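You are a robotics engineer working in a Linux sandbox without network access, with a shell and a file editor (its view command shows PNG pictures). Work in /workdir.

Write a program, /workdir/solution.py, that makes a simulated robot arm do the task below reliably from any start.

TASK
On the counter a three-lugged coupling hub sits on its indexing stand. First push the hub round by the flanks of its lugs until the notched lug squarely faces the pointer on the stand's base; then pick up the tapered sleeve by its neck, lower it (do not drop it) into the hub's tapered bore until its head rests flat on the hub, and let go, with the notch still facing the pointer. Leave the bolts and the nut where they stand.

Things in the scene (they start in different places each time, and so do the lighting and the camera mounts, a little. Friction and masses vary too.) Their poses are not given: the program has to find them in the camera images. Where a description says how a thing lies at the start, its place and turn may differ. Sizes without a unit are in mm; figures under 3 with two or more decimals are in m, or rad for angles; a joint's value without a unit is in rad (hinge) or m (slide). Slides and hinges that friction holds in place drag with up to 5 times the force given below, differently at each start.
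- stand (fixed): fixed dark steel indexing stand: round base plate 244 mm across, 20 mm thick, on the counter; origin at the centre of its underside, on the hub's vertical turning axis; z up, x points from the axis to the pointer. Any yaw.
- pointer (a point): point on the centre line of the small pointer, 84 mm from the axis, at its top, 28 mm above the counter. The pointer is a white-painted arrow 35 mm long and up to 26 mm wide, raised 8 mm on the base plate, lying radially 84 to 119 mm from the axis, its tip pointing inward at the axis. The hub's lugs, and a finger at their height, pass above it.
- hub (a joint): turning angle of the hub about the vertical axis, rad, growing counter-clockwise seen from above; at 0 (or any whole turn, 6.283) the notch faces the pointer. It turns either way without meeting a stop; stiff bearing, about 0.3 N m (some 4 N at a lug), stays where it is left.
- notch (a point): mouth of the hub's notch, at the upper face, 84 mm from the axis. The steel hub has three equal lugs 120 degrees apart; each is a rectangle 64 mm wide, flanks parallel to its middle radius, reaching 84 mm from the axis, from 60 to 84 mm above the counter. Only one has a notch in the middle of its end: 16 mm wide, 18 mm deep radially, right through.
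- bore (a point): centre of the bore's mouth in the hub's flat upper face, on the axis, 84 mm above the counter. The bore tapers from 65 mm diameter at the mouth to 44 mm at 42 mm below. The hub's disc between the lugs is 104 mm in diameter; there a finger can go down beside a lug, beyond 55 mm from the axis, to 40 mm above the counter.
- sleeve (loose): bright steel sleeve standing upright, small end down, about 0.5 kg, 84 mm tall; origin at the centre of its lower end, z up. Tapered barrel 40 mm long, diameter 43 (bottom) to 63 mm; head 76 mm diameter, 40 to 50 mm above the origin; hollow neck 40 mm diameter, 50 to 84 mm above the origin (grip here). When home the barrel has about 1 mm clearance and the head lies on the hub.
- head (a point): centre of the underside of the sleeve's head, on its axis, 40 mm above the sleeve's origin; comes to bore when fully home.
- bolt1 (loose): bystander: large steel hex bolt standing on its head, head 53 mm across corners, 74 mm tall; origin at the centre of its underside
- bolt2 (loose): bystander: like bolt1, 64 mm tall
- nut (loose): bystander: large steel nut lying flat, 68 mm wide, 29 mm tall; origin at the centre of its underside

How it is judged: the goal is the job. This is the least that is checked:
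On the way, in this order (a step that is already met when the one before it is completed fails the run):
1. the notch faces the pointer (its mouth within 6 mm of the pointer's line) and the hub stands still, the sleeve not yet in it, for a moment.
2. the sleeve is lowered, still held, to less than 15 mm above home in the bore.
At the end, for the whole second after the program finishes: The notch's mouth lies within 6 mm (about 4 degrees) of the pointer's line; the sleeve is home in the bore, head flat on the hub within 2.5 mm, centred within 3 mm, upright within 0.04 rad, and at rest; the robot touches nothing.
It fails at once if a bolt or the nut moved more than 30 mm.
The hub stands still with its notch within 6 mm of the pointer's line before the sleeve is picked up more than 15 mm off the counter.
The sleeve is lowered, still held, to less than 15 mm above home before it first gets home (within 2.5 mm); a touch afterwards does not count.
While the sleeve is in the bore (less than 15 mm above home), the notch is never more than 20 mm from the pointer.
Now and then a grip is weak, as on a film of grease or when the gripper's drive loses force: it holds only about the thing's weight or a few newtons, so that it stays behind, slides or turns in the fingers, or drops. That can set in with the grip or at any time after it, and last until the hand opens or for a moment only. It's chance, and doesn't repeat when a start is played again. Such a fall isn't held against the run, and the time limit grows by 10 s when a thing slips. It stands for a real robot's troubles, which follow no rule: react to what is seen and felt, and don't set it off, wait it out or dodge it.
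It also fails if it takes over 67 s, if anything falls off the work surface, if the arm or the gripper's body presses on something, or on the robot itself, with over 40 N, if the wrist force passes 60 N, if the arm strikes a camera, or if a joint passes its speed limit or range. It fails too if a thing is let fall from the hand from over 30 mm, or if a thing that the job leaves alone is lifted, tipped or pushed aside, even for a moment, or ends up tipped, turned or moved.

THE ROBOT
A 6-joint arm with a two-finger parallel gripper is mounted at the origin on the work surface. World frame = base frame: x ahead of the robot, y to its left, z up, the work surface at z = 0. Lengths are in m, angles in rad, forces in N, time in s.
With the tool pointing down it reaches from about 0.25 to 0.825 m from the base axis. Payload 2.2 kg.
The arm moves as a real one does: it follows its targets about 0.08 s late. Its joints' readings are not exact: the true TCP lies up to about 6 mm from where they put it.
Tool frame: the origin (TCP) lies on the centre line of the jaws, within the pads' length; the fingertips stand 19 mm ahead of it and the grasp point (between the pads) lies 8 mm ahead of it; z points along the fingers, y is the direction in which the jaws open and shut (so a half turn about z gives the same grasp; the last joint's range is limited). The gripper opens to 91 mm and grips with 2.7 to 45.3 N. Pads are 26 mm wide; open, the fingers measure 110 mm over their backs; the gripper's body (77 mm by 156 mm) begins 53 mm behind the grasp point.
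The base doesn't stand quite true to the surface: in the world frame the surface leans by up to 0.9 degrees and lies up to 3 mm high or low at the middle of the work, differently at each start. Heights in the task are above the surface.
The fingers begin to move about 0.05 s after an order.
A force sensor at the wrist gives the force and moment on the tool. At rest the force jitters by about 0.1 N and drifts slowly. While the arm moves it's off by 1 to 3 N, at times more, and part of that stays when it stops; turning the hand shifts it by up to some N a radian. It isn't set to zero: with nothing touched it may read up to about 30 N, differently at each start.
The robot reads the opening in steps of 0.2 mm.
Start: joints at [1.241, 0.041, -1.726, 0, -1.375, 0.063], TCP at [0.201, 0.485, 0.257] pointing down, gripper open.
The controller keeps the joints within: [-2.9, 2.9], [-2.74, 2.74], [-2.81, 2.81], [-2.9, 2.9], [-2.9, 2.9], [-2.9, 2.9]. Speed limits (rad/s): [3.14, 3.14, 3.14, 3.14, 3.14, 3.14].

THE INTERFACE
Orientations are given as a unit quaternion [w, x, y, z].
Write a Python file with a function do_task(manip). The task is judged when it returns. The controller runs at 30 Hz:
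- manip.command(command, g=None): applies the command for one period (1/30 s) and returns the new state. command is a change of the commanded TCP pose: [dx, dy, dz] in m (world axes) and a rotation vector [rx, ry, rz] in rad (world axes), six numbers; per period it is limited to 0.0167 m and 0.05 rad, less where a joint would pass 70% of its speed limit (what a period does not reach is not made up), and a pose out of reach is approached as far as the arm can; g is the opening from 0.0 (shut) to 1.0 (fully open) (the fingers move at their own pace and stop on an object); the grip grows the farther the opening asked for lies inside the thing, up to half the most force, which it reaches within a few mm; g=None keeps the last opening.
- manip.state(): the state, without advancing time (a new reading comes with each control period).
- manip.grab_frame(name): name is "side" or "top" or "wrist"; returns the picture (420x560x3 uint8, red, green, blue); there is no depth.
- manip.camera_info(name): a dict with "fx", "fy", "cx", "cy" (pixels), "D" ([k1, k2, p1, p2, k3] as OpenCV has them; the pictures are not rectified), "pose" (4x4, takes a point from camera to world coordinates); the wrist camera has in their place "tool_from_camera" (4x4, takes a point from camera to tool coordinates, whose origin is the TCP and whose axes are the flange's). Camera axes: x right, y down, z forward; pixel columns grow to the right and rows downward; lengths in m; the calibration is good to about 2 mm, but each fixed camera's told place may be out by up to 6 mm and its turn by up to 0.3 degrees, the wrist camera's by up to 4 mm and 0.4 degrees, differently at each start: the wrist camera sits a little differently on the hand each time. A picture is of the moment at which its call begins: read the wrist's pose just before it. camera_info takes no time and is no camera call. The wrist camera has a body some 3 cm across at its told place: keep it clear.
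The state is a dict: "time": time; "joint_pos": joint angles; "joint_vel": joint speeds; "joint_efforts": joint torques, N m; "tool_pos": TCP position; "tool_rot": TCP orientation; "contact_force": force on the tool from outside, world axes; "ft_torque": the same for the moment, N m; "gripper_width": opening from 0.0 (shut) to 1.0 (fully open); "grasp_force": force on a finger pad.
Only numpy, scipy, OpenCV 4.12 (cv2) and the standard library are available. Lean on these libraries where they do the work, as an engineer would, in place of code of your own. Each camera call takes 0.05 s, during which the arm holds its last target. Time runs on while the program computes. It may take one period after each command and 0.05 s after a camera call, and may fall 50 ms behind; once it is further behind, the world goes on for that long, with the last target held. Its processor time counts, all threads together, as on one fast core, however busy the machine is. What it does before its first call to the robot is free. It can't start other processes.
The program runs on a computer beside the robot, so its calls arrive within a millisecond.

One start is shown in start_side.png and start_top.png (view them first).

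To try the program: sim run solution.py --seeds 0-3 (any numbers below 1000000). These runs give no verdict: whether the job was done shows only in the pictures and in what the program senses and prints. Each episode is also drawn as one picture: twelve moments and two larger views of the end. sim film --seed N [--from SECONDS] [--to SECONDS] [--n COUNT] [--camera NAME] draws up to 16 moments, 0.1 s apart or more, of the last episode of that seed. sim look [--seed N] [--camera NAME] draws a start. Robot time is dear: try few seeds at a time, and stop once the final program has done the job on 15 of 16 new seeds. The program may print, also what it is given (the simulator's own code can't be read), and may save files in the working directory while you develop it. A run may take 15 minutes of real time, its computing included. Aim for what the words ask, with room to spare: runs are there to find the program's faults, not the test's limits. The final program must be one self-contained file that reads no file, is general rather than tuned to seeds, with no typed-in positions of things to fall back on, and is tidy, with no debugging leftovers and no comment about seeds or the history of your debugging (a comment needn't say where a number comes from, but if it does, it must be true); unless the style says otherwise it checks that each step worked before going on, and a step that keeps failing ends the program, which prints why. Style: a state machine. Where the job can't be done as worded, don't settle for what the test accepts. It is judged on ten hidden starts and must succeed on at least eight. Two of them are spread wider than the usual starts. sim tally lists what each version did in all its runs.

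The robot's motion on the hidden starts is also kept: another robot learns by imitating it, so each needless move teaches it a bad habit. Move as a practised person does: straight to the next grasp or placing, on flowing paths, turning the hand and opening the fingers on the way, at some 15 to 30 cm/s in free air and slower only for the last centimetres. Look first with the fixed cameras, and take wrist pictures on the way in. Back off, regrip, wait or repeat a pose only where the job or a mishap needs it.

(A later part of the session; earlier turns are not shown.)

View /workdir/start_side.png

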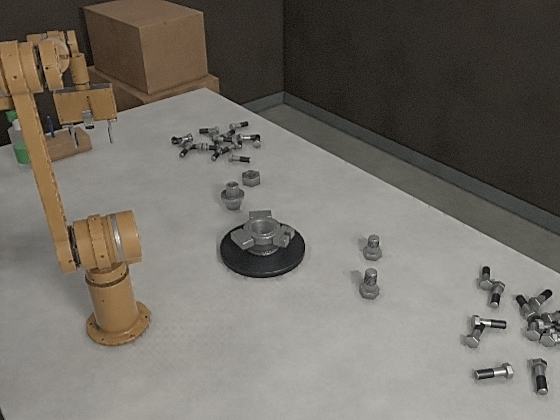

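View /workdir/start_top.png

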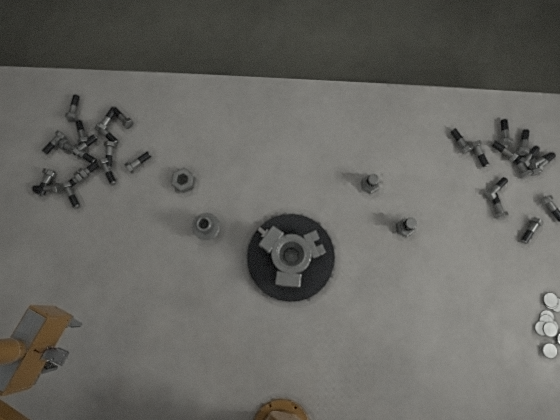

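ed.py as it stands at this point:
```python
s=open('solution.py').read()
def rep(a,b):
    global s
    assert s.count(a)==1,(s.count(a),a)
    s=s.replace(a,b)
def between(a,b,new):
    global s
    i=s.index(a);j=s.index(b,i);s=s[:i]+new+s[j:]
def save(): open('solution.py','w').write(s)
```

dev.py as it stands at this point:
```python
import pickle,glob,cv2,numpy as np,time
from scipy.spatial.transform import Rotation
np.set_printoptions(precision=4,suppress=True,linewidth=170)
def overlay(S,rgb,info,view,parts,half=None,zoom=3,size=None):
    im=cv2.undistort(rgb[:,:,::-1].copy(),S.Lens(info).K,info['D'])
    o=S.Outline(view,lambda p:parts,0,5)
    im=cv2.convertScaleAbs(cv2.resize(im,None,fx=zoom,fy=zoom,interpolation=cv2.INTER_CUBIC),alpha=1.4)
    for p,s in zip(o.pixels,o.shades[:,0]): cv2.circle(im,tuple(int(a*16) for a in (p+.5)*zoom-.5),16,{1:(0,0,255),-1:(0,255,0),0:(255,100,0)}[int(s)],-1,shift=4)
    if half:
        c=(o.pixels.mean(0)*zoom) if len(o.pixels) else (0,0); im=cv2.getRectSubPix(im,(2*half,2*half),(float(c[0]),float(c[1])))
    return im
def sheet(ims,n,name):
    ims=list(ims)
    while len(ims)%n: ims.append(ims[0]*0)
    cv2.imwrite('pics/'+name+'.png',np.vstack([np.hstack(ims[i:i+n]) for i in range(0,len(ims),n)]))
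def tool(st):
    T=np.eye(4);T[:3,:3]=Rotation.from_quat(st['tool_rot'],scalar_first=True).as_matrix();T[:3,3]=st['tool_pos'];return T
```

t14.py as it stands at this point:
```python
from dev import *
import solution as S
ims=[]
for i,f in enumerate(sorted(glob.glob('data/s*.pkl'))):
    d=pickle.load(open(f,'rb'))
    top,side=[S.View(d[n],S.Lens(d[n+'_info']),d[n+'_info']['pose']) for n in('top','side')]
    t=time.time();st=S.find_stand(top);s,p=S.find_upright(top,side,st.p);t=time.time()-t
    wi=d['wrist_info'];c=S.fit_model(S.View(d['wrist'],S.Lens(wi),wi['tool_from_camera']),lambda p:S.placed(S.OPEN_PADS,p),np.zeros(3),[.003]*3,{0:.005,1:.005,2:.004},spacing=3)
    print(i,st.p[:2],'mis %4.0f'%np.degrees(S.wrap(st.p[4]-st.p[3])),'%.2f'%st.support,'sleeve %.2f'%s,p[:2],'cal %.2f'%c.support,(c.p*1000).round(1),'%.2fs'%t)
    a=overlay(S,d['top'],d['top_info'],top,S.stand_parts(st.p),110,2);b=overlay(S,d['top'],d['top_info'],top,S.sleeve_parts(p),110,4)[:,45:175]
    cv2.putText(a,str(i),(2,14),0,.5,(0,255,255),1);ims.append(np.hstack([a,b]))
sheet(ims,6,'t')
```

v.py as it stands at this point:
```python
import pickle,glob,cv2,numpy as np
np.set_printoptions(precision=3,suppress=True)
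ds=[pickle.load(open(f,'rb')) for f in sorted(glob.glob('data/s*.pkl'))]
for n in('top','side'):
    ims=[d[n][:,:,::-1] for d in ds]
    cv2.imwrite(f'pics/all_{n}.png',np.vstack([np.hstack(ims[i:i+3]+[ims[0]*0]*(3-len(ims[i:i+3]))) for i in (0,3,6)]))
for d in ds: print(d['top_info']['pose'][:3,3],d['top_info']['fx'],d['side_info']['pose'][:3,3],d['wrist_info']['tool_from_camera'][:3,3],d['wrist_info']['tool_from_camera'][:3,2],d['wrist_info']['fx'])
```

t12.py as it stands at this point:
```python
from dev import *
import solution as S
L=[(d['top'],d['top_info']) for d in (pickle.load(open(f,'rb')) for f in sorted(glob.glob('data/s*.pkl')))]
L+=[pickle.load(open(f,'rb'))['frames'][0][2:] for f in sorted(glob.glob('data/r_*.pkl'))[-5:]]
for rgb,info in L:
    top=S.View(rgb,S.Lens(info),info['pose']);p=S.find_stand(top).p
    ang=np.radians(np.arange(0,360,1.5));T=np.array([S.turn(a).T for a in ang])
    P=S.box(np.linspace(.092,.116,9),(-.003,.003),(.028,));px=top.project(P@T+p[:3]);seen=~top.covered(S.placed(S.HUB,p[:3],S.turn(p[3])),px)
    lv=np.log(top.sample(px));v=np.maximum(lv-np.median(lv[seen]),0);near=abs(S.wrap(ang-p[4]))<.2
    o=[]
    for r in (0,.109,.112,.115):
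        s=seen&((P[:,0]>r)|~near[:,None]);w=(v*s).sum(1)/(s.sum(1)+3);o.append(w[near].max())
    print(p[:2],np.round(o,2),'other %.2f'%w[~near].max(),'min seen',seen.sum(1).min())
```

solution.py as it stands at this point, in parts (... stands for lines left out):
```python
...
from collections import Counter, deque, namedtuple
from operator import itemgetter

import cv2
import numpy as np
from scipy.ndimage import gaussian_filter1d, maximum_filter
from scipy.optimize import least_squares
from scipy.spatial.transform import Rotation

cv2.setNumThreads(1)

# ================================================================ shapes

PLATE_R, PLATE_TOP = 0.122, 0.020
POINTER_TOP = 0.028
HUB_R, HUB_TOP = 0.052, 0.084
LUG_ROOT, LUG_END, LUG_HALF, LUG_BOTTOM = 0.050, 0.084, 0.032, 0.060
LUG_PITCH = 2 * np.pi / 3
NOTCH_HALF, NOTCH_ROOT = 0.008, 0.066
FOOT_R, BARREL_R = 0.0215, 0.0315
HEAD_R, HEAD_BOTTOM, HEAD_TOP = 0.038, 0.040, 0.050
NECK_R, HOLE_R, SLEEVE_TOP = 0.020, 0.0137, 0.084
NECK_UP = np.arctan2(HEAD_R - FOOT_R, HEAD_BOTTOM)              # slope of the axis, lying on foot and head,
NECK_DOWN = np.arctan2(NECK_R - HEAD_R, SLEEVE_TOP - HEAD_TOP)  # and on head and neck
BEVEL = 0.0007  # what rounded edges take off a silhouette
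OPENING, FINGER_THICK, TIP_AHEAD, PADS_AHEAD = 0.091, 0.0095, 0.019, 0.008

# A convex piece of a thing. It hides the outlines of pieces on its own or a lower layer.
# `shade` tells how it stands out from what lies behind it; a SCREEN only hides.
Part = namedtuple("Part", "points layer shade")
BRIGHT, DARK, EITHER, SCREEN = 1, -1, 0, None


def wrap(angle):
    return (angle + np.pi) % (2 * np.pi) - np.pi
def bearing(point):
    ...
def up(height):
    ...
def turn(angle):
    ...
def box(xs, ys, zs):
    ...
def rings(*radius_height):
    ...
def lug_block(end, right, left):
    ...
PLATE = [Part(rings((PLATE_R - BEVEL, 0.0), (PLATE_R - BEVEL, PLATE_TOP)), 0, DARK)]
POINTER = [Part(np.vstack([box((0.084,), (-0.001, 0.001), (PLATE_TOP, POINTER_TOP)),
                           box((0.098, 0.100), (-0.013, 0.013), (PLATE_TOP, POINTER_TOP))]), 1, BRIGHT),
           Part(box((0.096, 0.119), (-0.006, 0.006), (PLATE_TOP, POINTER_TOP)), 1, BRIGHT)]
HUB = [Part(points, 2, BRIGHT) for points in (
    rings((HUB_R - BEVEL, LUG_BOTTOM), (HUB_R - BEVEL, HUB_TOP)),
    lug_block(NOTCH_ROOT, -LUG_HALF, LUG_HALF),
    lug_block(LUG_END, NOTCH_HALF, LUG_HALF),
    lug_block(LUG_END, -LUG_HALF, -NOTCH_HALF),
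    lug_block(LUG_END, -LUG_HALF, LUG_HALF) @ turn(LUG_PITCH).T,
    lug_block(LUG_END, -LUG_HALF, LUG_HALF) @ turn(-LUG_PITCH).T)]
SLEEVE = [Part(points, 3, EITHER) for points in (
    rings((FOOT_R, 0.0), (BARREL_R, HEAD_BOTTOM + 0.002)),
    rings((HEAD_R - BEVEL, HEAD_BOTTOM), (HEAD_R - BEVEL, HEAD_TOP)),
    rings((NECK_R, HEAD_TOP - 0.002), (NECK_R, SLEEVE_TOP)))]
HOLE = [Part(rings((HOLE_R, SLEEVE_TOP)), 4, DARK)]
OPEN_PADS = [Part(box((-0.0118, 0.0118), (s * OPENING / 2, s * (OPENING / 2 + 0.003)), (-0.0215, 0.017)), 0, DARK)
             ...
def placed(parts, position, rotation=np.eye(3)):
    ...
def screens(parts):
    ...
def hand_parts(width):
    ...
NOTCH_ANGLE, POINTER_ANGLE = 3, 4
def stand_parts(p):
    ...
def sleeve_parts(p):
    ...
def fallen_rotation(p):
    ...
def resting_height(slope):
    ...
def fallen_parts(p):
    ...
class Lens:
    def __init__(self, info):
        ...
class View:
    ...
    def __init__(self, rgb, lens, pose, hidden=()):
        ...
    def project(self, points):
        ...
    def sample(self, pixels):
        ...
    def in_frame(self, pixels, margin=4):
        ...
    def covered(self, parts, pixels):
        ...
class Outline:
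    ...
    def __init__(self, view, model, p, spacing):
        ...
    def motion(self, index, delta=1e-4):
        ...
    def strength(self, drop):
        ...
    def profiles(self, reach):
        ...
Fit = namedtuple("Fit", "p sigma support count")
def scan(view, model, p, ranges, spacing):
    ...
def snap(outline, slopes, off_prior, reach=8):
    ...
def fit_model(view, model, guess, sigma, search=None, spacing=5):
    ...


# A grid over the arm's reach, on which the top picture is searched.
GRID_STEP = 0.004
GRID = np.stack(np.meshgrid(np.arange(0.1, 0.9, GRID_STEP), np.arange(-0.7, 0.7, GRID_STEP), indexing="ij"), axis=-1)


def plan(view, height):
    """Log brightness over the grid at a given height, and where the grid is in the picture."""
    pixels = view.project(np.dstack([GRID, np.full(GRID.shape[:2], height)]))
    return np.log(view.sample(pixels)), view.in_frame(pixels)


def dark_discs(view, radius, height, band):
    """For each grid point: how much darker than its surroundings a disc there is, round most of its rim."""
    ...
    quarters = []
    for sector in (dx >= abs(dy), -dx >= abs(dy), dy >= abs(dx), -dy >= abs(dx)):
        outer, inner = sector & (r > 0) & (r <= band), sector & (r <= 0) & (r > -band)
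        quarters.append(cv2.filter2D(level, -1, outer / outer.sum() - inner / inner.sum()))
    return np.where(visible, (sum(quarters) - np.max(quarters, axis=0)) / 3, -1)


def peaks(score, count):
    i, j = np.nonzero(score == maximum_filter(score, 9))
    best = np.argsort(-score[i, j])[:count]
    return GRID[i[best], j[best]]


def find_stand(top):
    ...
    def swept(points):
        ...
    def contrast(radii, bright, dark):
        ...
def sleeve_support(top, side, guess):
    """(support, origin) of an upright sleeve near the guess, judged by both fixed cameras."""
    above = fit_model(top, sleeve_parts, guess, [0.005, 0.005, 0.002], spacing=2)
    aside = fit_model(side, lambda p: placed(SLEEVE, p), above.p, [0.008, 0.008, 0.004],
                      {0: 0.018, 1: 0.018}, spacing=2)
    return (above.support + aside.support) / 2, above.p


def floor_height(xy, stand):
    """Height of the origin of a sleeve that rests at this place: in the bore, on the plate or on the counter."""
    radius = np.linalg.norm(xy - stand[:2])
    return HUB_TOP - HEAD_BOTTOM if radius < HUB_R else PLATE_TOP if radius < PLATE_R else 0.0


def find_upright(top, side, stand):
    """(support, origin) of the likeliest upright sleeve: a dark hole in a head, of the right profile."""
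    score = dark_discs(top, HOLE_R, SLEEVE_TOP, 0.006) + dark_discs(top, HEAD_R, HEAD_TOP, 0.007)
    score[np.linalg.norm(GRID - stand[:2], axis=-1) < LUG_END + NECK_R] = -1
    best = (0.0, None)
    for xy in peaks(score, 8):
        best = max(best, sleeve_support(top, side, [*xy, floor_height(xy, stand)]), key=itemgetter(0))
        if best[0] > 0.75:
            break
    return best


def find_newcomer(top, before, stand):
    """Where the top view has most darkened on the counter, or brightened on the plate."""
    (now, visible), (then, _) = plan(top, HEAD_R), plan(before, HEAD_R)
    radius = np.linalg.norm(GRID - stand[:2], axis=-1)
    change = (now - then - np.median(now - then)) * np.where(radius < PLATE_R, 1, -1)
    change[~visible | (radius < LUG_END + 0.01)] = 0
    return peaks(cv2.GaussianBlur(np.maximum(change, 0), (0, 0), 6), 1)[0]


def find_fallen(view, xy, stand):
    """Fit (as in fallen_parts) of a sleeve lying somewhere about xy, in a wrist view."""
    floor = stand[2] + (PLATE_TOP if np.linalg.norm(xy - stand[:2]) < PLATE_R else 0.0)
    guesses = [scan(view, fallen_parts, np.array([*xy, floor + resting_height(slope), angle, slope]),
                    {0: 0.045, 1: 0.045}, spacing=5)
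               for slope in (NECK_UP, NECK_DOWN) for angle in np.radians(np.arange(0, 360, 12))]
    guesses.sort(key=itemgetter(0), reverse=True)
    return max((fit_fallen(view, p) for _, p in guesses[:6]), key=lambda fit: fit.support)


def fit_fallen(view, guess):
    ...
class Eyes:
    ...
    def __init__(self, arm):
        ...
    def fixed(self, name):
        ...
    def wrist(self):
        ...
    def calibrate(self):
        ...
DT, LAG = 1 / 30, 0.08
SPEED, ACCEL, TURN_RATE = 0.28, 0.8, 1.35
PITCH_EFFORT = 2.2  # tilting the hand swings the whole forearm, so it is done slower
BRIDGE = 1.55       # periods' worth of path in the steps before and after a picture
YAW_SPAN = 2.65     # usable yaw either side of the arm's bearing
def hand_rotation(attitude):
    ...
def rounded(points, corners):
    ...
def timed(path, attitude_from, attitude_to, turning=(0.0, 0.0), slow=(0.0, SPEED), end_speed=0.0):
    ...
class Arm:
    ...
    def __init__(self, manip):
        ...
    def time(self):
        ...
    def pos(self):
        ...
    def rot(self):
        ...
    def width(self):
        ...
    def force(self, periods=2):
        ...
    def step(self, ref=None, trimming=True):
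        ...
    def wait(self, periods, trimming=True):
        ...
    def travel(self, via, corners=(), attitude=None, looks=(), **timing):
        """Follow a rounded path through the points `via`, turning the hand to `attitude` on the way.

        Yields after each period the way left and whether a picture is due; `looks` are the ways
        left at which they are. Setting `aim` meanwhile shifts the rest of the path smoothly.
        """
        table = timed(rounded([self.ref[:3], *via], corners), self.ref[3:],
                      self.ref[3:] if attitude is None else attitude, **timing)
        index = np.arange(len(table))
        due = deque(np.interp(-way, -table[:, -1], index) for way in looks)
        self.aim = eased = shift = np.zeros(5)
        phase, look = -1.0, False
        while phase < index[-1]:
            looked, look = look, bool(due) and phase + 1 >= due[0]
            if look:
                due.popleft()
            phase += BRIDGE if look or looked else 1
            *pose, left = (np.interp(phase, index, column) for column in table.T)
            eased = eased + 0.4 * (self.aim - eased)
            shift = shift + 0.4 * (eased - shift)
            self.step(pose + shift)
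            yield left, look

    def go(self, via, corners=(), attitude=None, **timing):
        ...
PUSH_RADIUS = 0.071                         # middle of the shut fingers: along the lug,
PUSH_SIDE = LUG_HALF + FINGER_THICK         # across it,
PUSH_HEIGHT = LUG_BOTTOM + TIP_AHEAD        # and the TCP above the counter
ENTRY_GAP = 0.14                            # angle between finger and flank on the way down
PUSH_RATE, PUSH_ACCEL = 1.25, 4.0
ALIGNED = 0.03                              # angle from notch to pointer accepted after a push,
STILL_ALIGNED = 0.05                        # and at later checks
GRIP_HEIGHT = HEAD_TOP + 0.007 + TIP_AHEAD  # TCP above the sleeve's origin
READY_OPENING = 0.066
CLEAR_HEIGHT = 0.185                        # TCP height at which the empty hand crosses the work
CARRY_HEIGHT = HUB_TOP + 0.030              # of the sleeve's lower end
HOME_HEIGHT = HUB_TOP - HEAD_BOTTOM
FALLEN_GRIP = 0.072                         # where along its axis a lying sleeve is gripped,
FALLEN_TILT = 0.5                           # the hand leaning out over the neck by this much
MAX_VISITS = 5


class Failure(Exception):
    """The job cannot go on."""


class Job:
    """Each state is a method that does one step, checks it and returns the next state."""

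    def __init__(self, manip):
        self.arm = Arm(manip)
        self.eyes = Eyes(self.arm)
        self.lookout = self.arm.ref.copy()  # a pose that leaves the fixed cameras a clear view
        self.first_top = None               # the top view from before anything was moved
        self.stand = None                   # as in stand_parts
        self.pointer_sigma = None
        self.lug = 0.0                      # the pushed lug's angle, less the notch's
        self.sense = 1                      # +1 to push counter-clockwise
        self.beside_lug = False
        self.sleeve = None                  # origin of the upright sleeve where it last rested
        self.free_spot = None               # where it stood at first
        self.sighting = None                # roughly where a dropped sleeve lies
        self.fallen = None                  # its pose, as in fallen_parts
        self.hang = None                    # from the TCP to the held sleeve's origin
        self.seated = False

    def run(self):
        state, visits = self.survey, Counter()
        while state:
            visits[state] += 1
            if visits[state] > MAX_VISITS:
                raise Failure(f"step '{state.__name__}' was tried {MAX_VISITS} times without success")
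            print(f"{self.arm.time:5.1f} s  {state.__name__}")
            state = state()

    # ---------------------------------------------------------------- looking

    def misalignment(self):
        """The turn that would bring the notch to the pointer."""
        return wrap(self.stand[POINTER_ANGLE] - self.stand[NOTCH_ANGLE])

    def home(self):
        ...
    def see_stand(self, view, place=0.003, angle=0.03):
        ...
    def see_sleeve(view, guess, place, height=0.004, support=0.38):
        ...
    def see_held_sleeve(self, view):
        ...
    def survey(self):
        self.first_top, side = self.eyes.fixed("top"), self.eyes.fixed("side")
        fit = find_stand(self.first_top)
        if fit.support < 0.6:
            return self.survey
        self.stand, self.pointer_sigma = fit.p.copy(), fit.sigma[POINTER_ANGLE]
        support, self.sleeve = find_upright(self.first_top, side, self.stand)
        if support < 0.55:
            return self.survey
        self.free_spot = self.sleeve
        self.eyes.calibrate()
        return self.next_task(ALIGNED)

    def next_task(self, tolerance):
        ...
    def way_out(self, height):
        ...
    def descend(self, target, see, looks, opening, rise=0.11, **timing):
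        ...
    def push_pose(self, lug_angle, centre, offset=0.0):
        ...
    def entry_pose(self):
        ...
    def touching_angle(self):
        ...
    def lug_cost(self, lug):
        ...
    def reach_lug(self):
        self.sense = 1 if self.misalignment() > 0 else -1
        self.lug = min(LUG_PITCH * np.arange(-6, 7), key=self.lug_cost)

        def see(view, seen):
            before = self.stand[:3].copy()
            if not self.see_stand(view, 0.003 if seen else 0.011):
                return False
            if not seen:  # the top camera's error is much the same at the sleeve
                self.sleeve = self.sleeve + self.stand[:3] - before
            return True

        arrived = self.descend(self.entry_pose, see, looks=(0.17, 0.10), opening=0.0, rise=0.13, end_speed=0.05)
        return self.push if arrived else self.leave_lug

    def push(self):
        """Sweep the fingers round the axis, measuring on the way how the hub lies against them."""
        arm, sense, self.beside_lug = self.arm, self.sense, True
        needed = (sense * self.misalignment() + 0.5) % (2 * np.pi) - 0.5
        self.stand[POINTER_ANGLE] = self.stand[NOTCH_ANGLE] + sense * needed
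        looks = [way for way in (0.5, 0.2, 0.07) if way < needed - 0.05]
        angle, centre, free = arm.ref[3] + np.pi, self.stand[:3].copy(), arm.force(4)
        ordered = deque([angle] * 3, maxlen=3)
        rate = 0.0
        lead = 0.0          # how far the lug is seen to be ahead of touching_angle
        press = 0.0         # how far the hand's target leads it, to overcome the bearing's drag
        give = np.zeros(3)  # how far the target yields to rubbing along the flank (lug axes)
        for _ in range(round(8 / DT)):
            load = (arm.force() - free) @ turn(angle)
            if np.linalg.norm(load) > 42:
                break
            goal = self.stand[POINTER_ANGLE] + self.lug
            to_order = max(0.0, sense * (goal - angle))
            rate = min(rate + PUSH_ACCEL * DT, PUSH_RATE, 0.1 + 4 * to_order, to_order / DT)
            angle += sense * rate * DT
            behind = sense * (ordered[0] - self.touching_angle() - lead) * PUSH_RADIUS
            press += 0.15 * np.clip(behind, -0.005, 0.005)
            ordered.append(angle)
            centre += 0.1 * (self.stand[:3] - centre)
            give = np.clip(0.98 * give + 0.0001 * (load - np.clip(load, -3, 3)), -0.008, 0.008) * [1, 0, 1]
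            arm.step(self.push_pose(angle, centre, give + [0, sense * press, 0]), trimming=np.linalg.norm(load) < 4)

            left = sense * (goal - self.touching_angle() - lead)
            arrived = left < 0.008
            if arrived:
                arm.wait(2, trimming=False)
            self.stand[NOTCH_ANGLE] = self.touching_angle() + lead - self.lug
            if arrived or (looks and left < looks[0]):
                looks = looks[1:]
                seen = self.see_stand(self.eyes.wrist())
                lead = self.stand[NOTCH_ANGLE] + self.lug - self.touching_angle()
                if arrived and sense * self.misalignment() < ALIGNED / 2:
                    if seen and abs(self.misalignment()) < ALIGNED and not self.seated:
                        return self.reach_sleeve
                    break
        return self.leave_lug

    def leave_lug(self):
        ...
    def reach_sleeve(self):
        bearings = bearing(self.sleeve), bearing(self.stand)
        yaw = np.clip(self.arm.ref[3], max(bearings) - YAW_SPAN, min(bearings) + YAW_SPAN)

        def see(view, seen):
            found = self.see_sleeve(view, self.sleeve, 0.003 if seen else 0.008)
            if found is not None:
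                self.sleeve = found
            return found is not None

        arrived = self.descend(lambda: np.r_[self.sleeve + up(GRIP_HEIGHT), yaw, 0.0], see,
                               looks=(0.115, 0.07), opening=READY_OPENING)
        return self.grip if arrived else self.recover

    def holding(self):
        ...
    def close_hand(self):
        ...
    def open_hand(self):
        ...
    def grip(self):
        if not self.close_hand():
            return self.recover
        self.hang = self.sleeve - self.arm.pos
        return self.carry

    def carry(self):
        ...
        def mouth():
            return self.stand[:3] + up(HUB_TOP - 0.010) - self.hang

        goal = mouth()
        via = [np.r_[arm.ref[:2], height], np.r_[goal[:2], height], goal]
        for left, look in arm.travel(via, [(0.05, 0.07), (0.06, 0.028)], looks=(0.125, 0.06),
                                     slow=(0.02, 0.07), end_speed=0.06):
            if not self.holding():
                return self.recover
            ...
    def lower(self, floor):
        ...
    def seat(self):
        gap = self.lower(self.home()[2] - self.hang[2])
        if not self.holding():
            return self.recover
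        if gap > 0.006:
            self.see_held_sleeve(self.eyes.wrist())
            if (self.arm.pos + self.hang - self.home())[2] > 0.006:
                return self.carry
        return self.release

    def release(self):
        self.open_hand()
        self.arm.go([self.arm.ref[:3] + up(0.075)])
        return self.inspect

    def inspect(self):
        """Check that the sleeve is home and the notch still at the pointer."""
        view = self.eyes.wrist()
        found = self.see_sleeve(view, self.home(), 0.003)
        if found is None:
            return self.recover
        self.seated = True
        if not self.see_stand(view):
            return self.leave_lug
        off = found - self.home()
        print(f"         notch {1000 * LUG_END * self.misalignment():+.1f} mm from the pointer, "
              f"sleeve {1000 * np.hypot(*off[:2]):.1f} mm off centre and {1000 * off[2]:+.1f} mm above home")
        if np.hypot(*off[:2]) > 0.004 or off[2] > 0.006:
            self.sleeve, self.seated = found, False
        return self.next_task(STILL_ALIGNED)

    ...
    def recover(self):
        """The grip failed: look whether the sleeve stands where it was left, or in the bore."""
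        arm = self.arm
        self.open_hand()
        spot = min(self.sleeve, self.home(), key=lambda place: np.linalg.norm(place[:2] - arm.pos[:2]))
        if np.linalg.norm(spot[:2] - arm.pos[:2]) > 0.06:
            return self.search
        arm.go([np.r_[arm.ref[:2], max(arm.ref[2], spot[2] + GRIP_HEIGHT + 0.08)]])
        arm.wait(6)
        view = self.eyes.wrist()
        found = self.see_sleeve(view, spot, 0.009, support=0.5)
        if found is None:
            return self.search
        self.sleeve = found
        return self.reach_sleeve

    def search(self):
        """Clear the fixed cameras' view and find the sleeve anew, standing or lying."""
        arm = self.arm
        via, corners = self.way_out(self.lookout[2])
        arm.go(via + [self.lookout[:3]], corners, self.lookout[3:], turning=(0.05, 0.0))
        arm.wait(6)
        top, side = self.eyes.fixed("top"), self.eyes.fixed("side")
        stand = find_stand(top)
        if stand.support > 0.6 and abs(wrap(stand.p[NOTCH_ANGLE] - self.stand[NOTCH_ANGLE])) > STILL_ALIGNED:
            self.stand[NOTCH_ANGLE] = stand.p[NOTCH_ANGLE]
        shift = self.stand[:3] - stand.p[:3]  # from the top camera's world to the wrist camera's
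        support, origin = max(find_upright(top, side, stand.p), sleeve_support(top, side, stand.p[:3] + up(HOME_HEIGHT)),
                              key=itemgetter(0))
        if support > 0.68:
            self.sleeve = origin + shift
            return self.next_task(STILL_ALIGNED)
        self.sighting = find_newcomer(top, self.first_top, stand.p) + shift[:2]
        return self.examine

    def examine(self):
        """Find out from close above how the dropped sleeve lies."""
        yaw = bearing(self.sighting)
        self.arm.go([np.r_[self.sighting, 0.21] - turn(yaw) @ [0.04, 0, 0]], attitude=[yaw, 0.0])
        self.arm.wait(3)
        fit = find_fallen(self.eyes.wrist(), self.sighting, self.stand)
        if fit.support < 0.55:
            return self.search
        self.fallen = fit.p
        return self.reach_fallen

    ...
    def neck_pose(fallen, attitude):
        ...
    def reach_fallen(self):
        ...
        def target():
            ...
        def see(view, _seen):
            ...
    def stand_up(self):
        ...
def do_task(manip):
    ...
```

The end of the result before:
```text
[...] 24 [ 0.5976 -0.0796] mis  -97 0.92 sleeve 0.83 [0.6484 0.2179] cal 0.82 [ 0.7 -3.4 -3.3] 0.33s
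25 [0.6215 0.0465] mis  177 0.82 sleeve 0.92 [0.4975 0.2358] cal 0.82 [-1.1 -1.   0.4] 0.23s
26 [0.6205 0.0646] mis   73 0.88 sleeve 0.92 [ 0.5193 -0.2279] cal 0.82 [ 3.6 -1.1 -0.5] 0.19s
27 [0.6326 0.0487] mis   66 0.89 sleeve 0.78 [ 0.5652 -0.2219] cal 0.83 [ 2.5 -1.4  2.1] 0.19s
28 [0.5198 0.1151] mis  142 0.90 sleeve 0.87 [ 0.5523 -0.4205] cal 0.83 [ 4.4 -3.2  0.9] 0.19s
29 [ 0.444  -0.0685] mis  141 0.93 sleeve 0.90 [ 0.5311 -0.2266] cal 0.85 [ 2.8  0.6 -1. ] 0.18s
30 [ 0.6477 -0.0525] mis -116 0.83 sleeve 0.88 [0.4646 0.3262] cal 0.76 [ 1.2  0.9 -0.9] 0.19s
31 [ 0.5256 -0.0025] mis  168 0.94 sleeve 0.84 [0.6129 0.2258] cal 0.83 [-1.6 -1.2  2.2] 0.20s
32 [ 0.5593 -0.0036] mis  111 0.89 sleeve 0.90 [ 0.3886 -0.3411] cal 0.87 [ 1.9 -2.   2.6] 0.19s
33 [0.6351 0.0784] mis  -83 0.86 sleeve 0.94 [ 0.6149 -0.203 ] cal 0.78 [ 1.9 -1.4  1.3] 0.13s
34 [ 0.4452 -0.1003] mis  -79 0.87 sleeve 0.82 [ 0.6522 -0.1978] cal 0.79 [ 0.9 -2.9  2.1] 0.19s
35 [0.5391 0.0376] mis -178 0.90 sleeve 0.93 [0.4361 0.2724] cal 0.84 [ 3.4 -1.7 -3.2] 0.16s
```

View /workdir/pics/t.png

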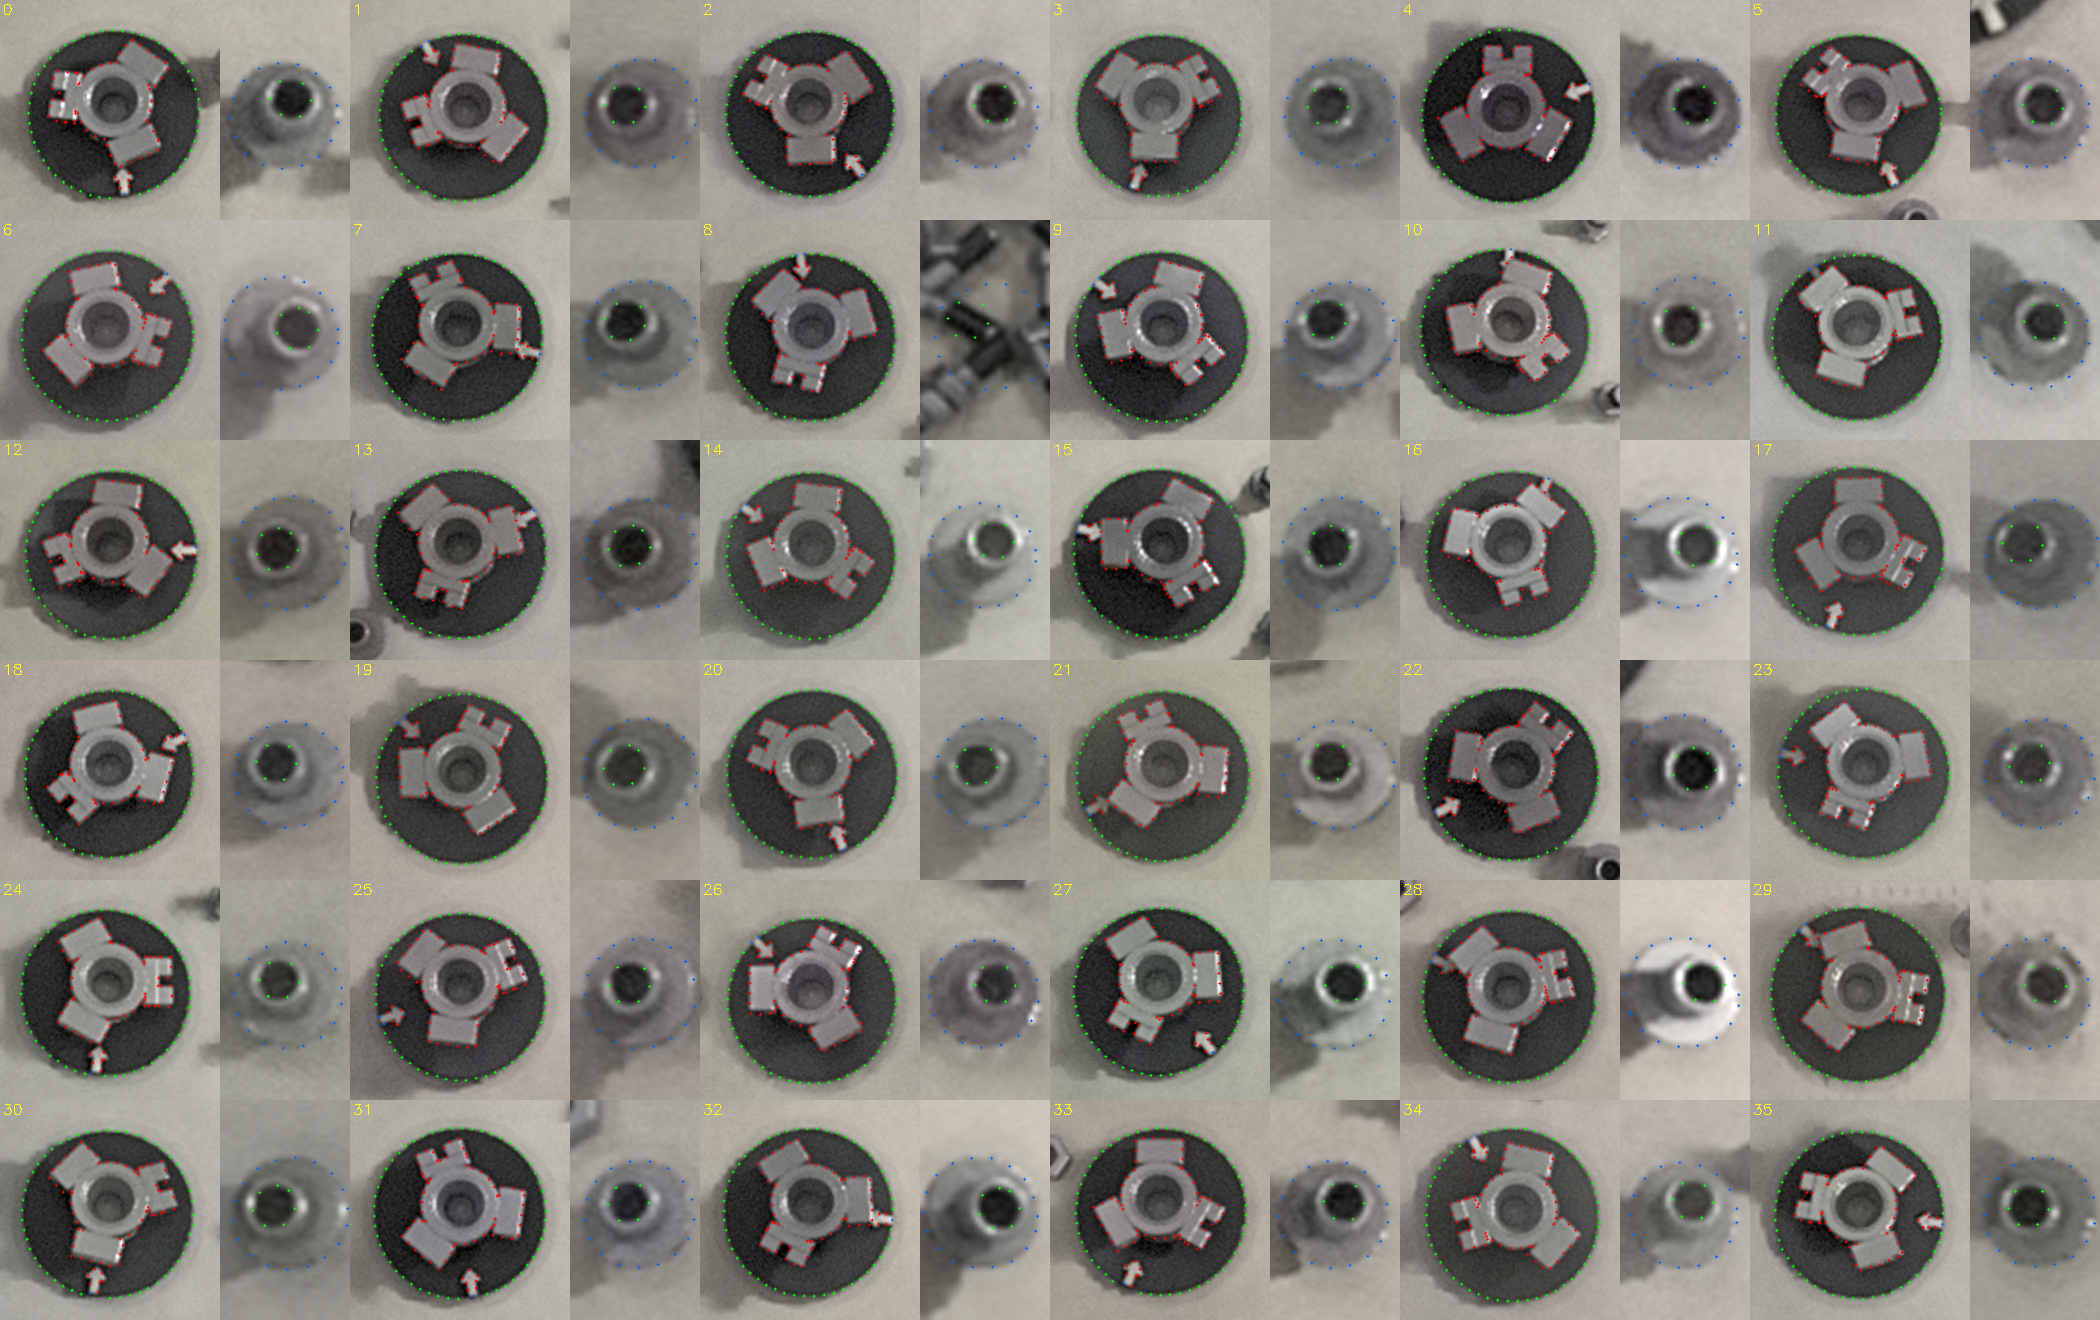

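```bash
cd /workdir; python3 - <<'E'
from ed import *
rep("def peaks(score, count):",'''def round_edges(view, radius, height):
    """For each grid point: how well edges of either sign, however faint, follow a circle about it."""
    level, visible = plan(view, height)
    gradient = cv2.Scharr(level, -1, 1, 0, scale=1 / 32) + 1j * cv2.Scharr(level, -1, 0, 1, scale=1 / 32)
    field = gradient ** 2 / (np.abs(gradient) ** 2 + 0.02 ** 2)  # squared, so that opposite signs agree
    n = int(radius / GRID_STEP) + 2
    dx, dy = np.meshgrid(*[np.arange(-n, n + 1) * GRID_STEP] * 2)
    ring = np.maximum(0, 1 - np.abs(np.hypot(dx, dy) - radius) / GRID_STEP)
    kernel = ring / ring.sum() * np.exp(2j * np.arctan2(dy, dx))
    return np.where(visible, cv2.filter2D(field.real, -1, kernel.real) + cv2.filter2D(field.imag, -1, kernel.imag), -1)


def peaks(score, count):''')
rep('''    score = dark_discs(top, HOLE_R, SLEEVE_TOP, 0.006) + dark_discs(top, HEAD_R, HEAD_TOP, 0.007)
    score[np.linalg.norm(GRID - stand[:2], axis=-1) < LUG_END + NECK_R] = -1
''','''    score = (round_edges(top, HEAD_R - BEVEL, HEAD_TOP) + round_edges(top, HOLE_R, SLEEVE_TOP)
             + np.minimum(2 * dark_discs(top, HOLE_R, SLEEVE_TOP, 0.006), 0.3))
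    score[OUT_OF_REACH | (np.linalg.norm(GRID - stand[:2], axis=-1) < LUG_END + NECK_R)] = -1
''')
rep('''

def plan(view''','''OUT_OF_REACH = (np.linalg.norm(GRID, axis=-1) < MIN_REACH) | (np.linalg.norm(GRID, axis=-1) > MAX_REACH)


def plan(view''')
rep("OPENING, FINGER_THICK, TIP_AHEAD, PADS_AHEAD = 0.091, 0.0095, 0.019, 0.008\n","OPENING, FINGER_THICK, TIP_AHEAD, PADS_AHEAD = 0.091, 0.0095, 0.019, 0.008\nMIN_REACH, MAX_REACH = 0.25, 0.82  # of the wrist from the base axis\nWRIST_BEHIND = 0.27                # about how far the wrist lies behind the TCP\n")
rep("change[~visible | (radius","change[~visible | OUT_OF_REACH | (radius")
save()
E
cat > t15.py <<'E'
from dev import *
import solution as S
from solution import *
for i,f in enumerate(sorted(glob.glob('data/s*.pkl'))):
    d=pickle.load(open(f,'rb'))
    top,side=[S.View(d[n],S.Lens(d[n+'_info']),d[n+'_info']['pose']) for n in('top','side')]
    p=S.find_stand(top).p
    score = round_edges(top, HEAD_R - BEVEL, HEAD_TOP) + round_edges(top, HOLE_R, SLEEVE_TOP)+ np.minimum(2 * dark_discs(top, HOLE_R, SLEEVE_TOP, 0.006), 0.3)
    score[OUT_OF_REACH | (np.linalg.norm(GRID - p[:2], axis=-1) < .104)] = -1
    o=['%.2f/%.2f'%(score[(GRID==xy).all(-1)][0],sleeve_support(top,side,[*xy,0])[0]) for xy in peaks(score,4)]
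    ang=np.radians(np.arange(0,360,1.5));T=np.array([S.turn(a).T for a in ang]);near=abs(S.wrap(ang-p[4]))<.2
    for v in(top,side):
        c=fit_model(v,lambda q:placed(PLATE,q)+placed(HUB,q,turn(p[3])),p[:3],[.008,.008,.003],{0:.02,1:.02},spacing=3).p if v is side else p[:3]
        P=S.box(np.linspace(.092,.116,9),(-.003,.003),(.028,));px=v.project(P@T+c);seen=~v.covered(S.placed(S.HUB,c,S.turn(p[3])),px)
        lv=np.log(v.sample(px));w=(np.maximum(lv-np.median(lv[seen]),0)*seen).sum(1)/(seen.sum(1)+3)
        o.append('| %.2f (n%2d) vs %.2f'%(w[near].max(),seen[abs(S.wrap(ang-p[4])).argmin()].sum(),w[~near].max()))
    print(i,*o)
E
python3 t15.py
python3 - <<'E'
import pickle,numpy as np
from scipy.spatial.transform import Rotation as R
from scipy.optimize import least_squares
L=pickle.load(open('/workdir/data/r_16931833.pkl','rb'))['log'][::5]
q=np.array([l[0]['joint_pos'] for l in L]);p=np.array([l[0]['tool_pos'] for l in L]);z=np.array([R.from_quat(l[0]['tool_rot'],scalar_first=True).apply([0,0,1]) for l in L])
def res(x):
    w=p-x[0]*z;return (w[:,0]**2+w[:,1]**2+(w[:,2]-x[1])**2-x[2]-x[3]*np.cos(q[:,2])-x[4]*np.sin(q[:,2]))
r=least_squares(res,[.27,.3,.3,.3,0]);print('wrist behind, shoulder z',r.x[:2],'max stretch',np.sqrt(r.x[2]+np.hypot(*r.x[3:])),np.abs(r.fun).max())
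E
```

```text
0 1.89/0.39 1.71/0.92 0.92/0.42 0.91/0.33 | 0.78 (n18) vs 0.13 | 1.05 (n18) vs 0.62
1 1.89/0.93 1.86/0.49 0.97/0.34 0.95/0.47 | 0.68 (n18) vs 0.08 | 0.00 (n 0) vs 0.43
2 1.95/0.92 1.87/0.45 1.05/0.28 1.04/0.31 | 0.83 (n18) vs 0.11 | 0.90 (n18) vs 0.42
3 1.93/0.93 1.83/0.46 1.10/0.31 1.00/0.33 | 0.51 (n18) vs 0.11 | 0.76 (n18) vs 0.69
4 2.07/0.91 1.75/0.49 1.01/0.22 0.92/0.27 | 0.94 (n18) vs 0.14 | 1.19 (n18) vs 0.59
5 1.88/0.90 1.82/0.38 1.09/0.35 0.99/0.33 | 0.73 (n18) vs 0.19 | 0.73 (n18) vs 0.44
6 1.78/0.85 1.73/0.34 0.93/0.41 0.88/0.28 | 0.59 (n18) vs 0.11 | 1.09 (n18) vs 0.53
7 1.93/0.94 1.79/0.45 1.02/0.34 0.99/0.32 | 0.74 (n17) vs 0.14 | 0.77 (n18) vs 0.38
8 1.76/0.40 1.52/0.79 1.01/0.21 0.90/0.35 | 0.74 (n18) vs 0.10 | 0.50 (n 3) vs 0.45
9 1.83/0.79 1.65/0.45 0.97/0.47 0.91/0.42 | 0.64 (n18) vs 0.15 | 0.00 (n 0) vs 0.35
10 1.84/0.59 1.56/0.83 0.97/0.26 0.89/0.42 | 0.41 (n 3) vs 0.16 | 0.29 (n 0) vs 0.13
11 2.00/0.90 1.83/0.45 0.97/0.24 0.93/0.37 | 0.23 (n 6) vs 0.05 | 0.00 (n 0) vs 0.68
12 1.91/0.87 1.78/0.50 0.97/0.29 0.91/0.27 | 0.72 (n18) vs 0.15 | 0.69 (n18) vs 0.24
13 1.89/0.96 1.62/0.47 1.01/0.35 0.96/0.27 | 0.68 (n15) vs 0.13 | 0.75 (n18) vs 0.45
14 1.78/0.37 1.48/0.83 1.00/0.21 0.95/0.40 | 0.53 (n18) vs 0.08 | 0.00 (n 0) vs 0.35
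15 1.91/0.91 1.74/0.48 1.10/0.34 0.94/0.27 | 0.77 (n18) vs 0.21 | 0.00 (n 0) vs 0.32
16 1.74/0.49 1.28/0.80 0.99/0.22 0.94/0.31 | 0.49 (n10) vs 0.09 | 0.74 (n18) vs 0.49
17 1.91/0.92 1.80/0.46 1.00/0.29 0.96/0.24 | 0.58 (n18) vs 0.10 | 0.95 (n18) vs 0.42
18 1.84/0.46 1.81/0.92 0.99/0.36 0.98/0.24 | 0.73 (n18) vs 0.10 | 0.66 (n18) vs 0.22
19 2.01/0.94 1.74/0.40 0.97/0.20 0.94/0.36 | 0.40 (n18) vs 0.08 | 0.00 (n 0) vs 0.41
20 1.75/0.38 1.73/0.90 0.96/0.30 0.96/0.31 | 0.63 (n18) vs 0.10 | 1.17 (n18) vs 0.77
21 1.82/0.41 1.60/0.87 0.94/0.24 0.94/0.35 | 0.29 (n18) vs 0.12 | 0.45 (n13) vs 0.41
22 1.81/0.45 1.80/0.95 1.16/0.26 0.99/0.33 | 0.73 (n18) vs 0.10 | 0.85 (n18) vs 0.32
23 1.88/0.91 1.69/0.51 1.10/0.29 0.94/0.21 | 0.25 (n18) vs 0.06 | 0.00 (n 0) vs 0.50
24 1.77/0.54 1.51/0.82 0.98/0.24 0.95/0.36 | 0.77 (n18) vs 0.10 | 0.67 (n18) vs 0.32
25 1.70/0.31 1.66/0.92 0.95/0.23 0.93/0.46 | 0.48 (n18) vs 0.07 | 0.65 (n 7) vs 0.68
26 1.99/0.92 1.90/0.66 0.94/0.25 0.90/0.25 | 0.59 (n18) vs 0.10 | 0.00 (n 0) vs 0.30
27 1.73/0.48 1.41/0.83 0.97/0.33 0.96/0.49 | 0.80 (n18) vs 0.11 | 1.06 (n18) vs 0.68
28 1.88/0.49 1.72/0.87 1.15/0.40 0.94/0.28 | 0.37 (n14) vs 0.09 | 0.00 (n 0) vs 0.54
29 1.91/0.90 1.77/0.49 1.11/0.31 1.02/0.36 | 0.44 (n14) vs 0.05 | 0.00 (n 0) vs 0.16
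30 1.85/0.40 1.62/0.86 0.97/0.23 0.95/0.35 | 0.70 (n18) vs 0.13 | 1.03 (n18) vs 0.75
31 1.78/0.54 1.74/0.84 1.05/0.22 0.94/0.32 | 0.78 (n18) vs 0.11 | 0.87 (n18) vs 0.36
32 1.74/0.90 1.72/0.44 0.91/0.29 0.87/0.27 | 0.70 (n15) vs 0.11 | 1.01 (n18) vs 0.52
33 1.88/0.94 1.56/0.53 1.00/0.28 0.97/0.26 | 0.74 (n18) vs 0.14 | 0.94 (n18) vs 0.34
34 1.69/0.85 1.68/0.40 1.05/0.30 0.81/0.41 | 0.62 (n18) vs 0.15 | 0.00 (n 0) vs 0.40
35 1.93/0.93 1.70/0.40 1.09/0.39 0.99/0.27 | 0.69 (n18) vs 0.08 | 0.84 (n18) vs 0.41
wrist behind, shoulder z [0.30202746 0.26931963] max stretch 0.9434607193256259 0.0031557563099710723
```

```bash
cd /workdir; python3 - <<'E'
from ed import *
rep("WRIST_BEHIND = 0.27 ","WRIST_BEHIND = 0.30 ")
between("    best = (0.0, None)","def find_newcomer",'''    return max((sleeve_support(top, side, [*xy, floor_height(xy, stand)]) for xy in peaks(score, 3)),
               key=itemgetter(0))


''')
rep('''def floor_height(xy, stand):
    """Height of the origin of a sleeve that rests at this place: in the bore, on the plate or on the counter."""
    radius = np.linalg.norm(xy - stand[:2])
    return HUB_TOP - HEAD_BOTTOM if radius < HUB_R else PLATE_TOP if radius < PLATE_R else 0.0
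''','''def floor_height(xy, stand):
    """Height of what a thing rests on at this place: the stand's plate or the counter."""
    return stand[2] + (PLATE_TOP if np.linalg.norm(xy - stand[:2]) < PLATE_R else 0.0)
''')
rep("floor = stand[2] + (PLATE_TOP if np.linalg.norm(xy - stand[:2]) < PLATE_R else 0.0)\n    guesses","floor = floor_height(xy, stand)\n    guesses")
rep('''class Failure(Exception):
    """The job cannot go on."""


''','')
rep('''cv2.setNumThreads(1)

''','''cv2.setNumThreads(1)


class Failure(Exception):
    """The job cannot go on."""


''')
rep('''        index = np.arange(len(table))
''','''        wrist = table[-1, :3] - hand_rotation(table[-1, 3:5]).apply(up(WRIST_BEHIND))
        if np.hypot(*wrist[:2]) > MAX_REACH:
            raise Failure("the next place to go to is out of the arm's reach")
        index = np.arange(len(table))
''')
rep('''        self.seated = False

    def run''','''        self.seated = False
        self.trouble = "none"

    def run''')
rep('''tried {MAX_VISITS} times without success")''','''tried {MAX_VISITS} times; last trouble: {self.trouble}")''')
rep('''            state = state()
''','''            state = state()

    def because(self, trouble, state):
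        """Report what went wrong and go on with the state that deals with it."""
        self.trouble = trouble
        print(f"         {trouble}")
        return state
''')
rep('''        if fit.support < 0.6:
            return self.survey''','''        if fit.support < 0.6:
            return self.because("the top camera cannot make out the stand", self.survey)''')
rep('''        if support < 0.55:
            return self.survey''','''        if support < 0.6:
            return self.because("the fixed cameras cannot make out the sleeve", self.survey)''')
rep("return self.push if arrived else self.leave_lug",'return self.push if arrived else self.because("the way down beside the lug was unseen or blocked", self.leave_lug)')
rep('''                    break
        return self.leave_lug''','''                    break
        return self.because("the push needs checking from above", self.leave_lug)''')
rep("return self.grip if arrived else self.recover",'return self.grip if arrived else self.because("the sleeve was unseen or the way to it blocked", self.recover)')
rep('''        if not self.close_hand():
            return self.recover''','''        if not self.close_hand():
            return self.because("the fingers missed the neck", self.recover)''')
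rep('''            if not self.holding():
                return self.recover''','''            if not self.holding():
                return self.because("the sleeve slipped out on the way", self.recover)''')
rep('''        if not self.holding():
            return self.recover''','''        if not self.holding():
            return self.because("the sleeve slipped out over the bore", self.recover)''')
rep('''                return self.carry
        return self.release''','''                return self.because("the sleeve stopped short of home", self.carry)
        print(f"         landed {1000 * gap:+.1f} mm from the expected height")
        return self.release''')
between("        found = self.see_sleeve(view, self.home(), 0.003)","    # ------",'''        found = self.see_sleeve(view, self.home(), 0.003, height=0.001)  # if it stood high, it would seem off centre
        if found is None:
            return self.because("the sleeve is not to be seen in the bore", self.recover)
        self.seated = True
        if not self.see_stand(view):
            return self.because("the hub is not to be seen", self.leave_lug)
        off = np.linalg.norm(found[:2] - self.stand[:2])
        print(f"         notch {1000 * LUG_END * self.misalignment():+.1f} mm from the pointer, "
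              f"sleeve seen {1000 * off:.1f} mm off centre")
        if off > 0.0045:
            self.sleeve, self.seated = found, False
            return self.because("the sleeve is not home", self.reach_sleeve)
        return self.next_task(STILL_ALIGNED)

''')
rep("if support > 0.68:","if support > 0.7:")
rep('''        if fit.support < 0.55:
            return self.search''','''        if fit.support < 0.55:
            return self.because("the dropped sleeve cannot be made out", self.search)''')
rep('''            self.open_hand()
        return self.search''','''            self.open_hand()
        return self.because("the lying sleeve could not be gripped", self.search)''')
rep('''                self.open_hand()
                return self.search''','''                self.open_hand()
                return self.because("the sleeve slipped out while being stood up", self.search)''')
save()
E
sed -i "s/for c in('side','wrist'): _rec.*/pass/" hook.py
python3 t14.py | awk '{print $(NF-0)}' | sort | tail -1; python3 t14.py | grep -o 'sleeve [0-9.]*' | sort | head -2; awk 'length>120' solution.py
cat > t16.py <<'E'
from dev import *
import solution as S
o=[]
for fn in sorted(glob.glob('data/r_*.pkl'))[6:]:
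  r=pickle.load(open(fn,'rb'))
  if not any('inspect' in x for x in r['out']) or len(r['fits'][-1][4])!=7: continue
  k,P,hid,parts,guess,f,dt=r['fits'][-1];nm,st,rgb,info=r['frames'][k]
  v=S.View(rgb,S.Lens(info),np.eye(4),[S.Part(*p) for p in hid if p[1]==9]);v.P=P
  g=S.Job.see_sleeve(v,guess[:3]+[0,0,.044],.003,height=.001);o.append(None if g is None else round(1000*np.linalg.norm(g[:2]-f[0][:2]),1))
print(*o)
E
python3 t16.py; sim run solution.py --seeds 20; sim run solution.py --seeds 100-103
```

```text
0.25s
sleeve 0.77
sleeve 0.80
    return fit_model(view, fallen_parts, guess, [0.005, 0.005, 0.006, 0.1, 0.08], {0: 0.01, 1: 0.01, 3: 0.15}, spacing=4)
        return self.push if arrived else self.because("the way down beside the lug was unseen or blocked", self.leave_lug)
        support, origin = max(find_upright(top, side, stand.p), sleeve_support(top, side, stand.p[:3] + up(HOME_HEIGHT)),
1.4 0.7 1.7 1.2 1.8 2.1 1.1 1.4 1.6 1.8
seed 20: ran (14.13 s)
  peaks (forces smoothed over 0.04 s; joint_speed as a share of its limit): {'wrist_N': 26.17, 'joint_speed': 0.47}
  printed:
      0.0 s  survey
      0.0 s  reach_lug
      3.4 s  push
      6.4 s  reach_sleeve
      8.8 s  grip
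      9.2 s  carry
     11.2 s  seat
             landed +0.7 mm from the expected height
     11.9 s  release
     12.8 s  inspect
             notch +0.9 mm from the pointer, sleeve seen 0.3 mm off centre
    done: the notch faces the pointer and the sleeve is home
seed 20 drawn, picture: /workdir/pics/film_62_20.png
1 run
seed 100: ran (13.67 s)
  peaks (forces smoothed over 0.04 s; joint_speed as a share of its limit): {'wrist_N': 20.77, 'joint_speed': 0.46}
  printed:
      0.0 s  survey
      0.0 s  reach_lug
      3.3 s  push
      5.1 s  reach_sleeve
      7.8 s  grip
      8.1 s  carry
     10.7 s  seat
             landed -1.3 mm from the expected height
     11.5 s  release
     12.3 s  inspect
             notch -0.9 mm from the pointer, sleeve seen 0.8 mm off centre
    done: the notch faces the pointer and the sleeve is home
seed 101: ran (13.9 s)
  peaks (forces smoothed over 0.04 s; joint_speed as a share of its limit): {'wrist_N': 20.36, 'joint_speed': 0.46}
  printed:
      0.0 s  survey
      0.0 s  reach_lug
      3.5 s  push
      6.2 s  reach_sleeve
      8.6 s  grip
      8.9 s  carry
     11.0 s  seat
             landed +1.2 mm from the expected height
     11.7 s  release
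     12.6 s  inspect
             notch +0.5 mm from the pointer, sleeve seen 0.9 mm off centre
    done: the notch faces the pointer and the sleeve is home
seed 102: ran (14.17 s)
  peaks (forces smoothed over 0.04 s; joint_speed as a share of its limit): {'wrist_N': 13.19, 'joint_speed': 0.47}
  printed:
      0.0 s  survey
      0.0 s  reach_lug
      2.5 s  push
      5.2 s  reach_sleeve
      8.0 s  grip
      8.4 s  carry
     11.2 s  seat
             landed +0.2 mm from the expected height
     12.0 s  release
     12.8 s  inspect
             notch -1.0 mm from the pointer, sleeve seen 0.3 mm off centre
    done: the notch faces the pointer and the sleeve is home
seed 103: ran (13.37 s)
  peaks (forces smoothed over 0.04 s; joint_speed as a share of its limit): {'wrist_N': 20.33, 'joint_speed': 0.49}
  printed:
      0.0 s  survey
      0.0 s  reach_lug
      2.8 s  push
      5.0 s  reach_sleeve
      7.5 s  grip
      7.9 s  carry
     10.3 s  seat
             landed -1.9 mm from the expected height
     11.2 s  release
     12.0 s  inspect
             notch -0.4 mm from the pointer, sleeve seen 0.5 mm off centre
    done: the notch faces the pointer and the sleeve is home
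seed 100 drawn, picture: /workdir/pics/film_66_100.png
seed 101 drawn, picture: /workdir/pics/film_66_101.png
seed 102 drawn, picture: /workdir/pics/film_66_102.png
seed 103 drawn, picture: /workdir/pics/film_66_103.png
4 run
```

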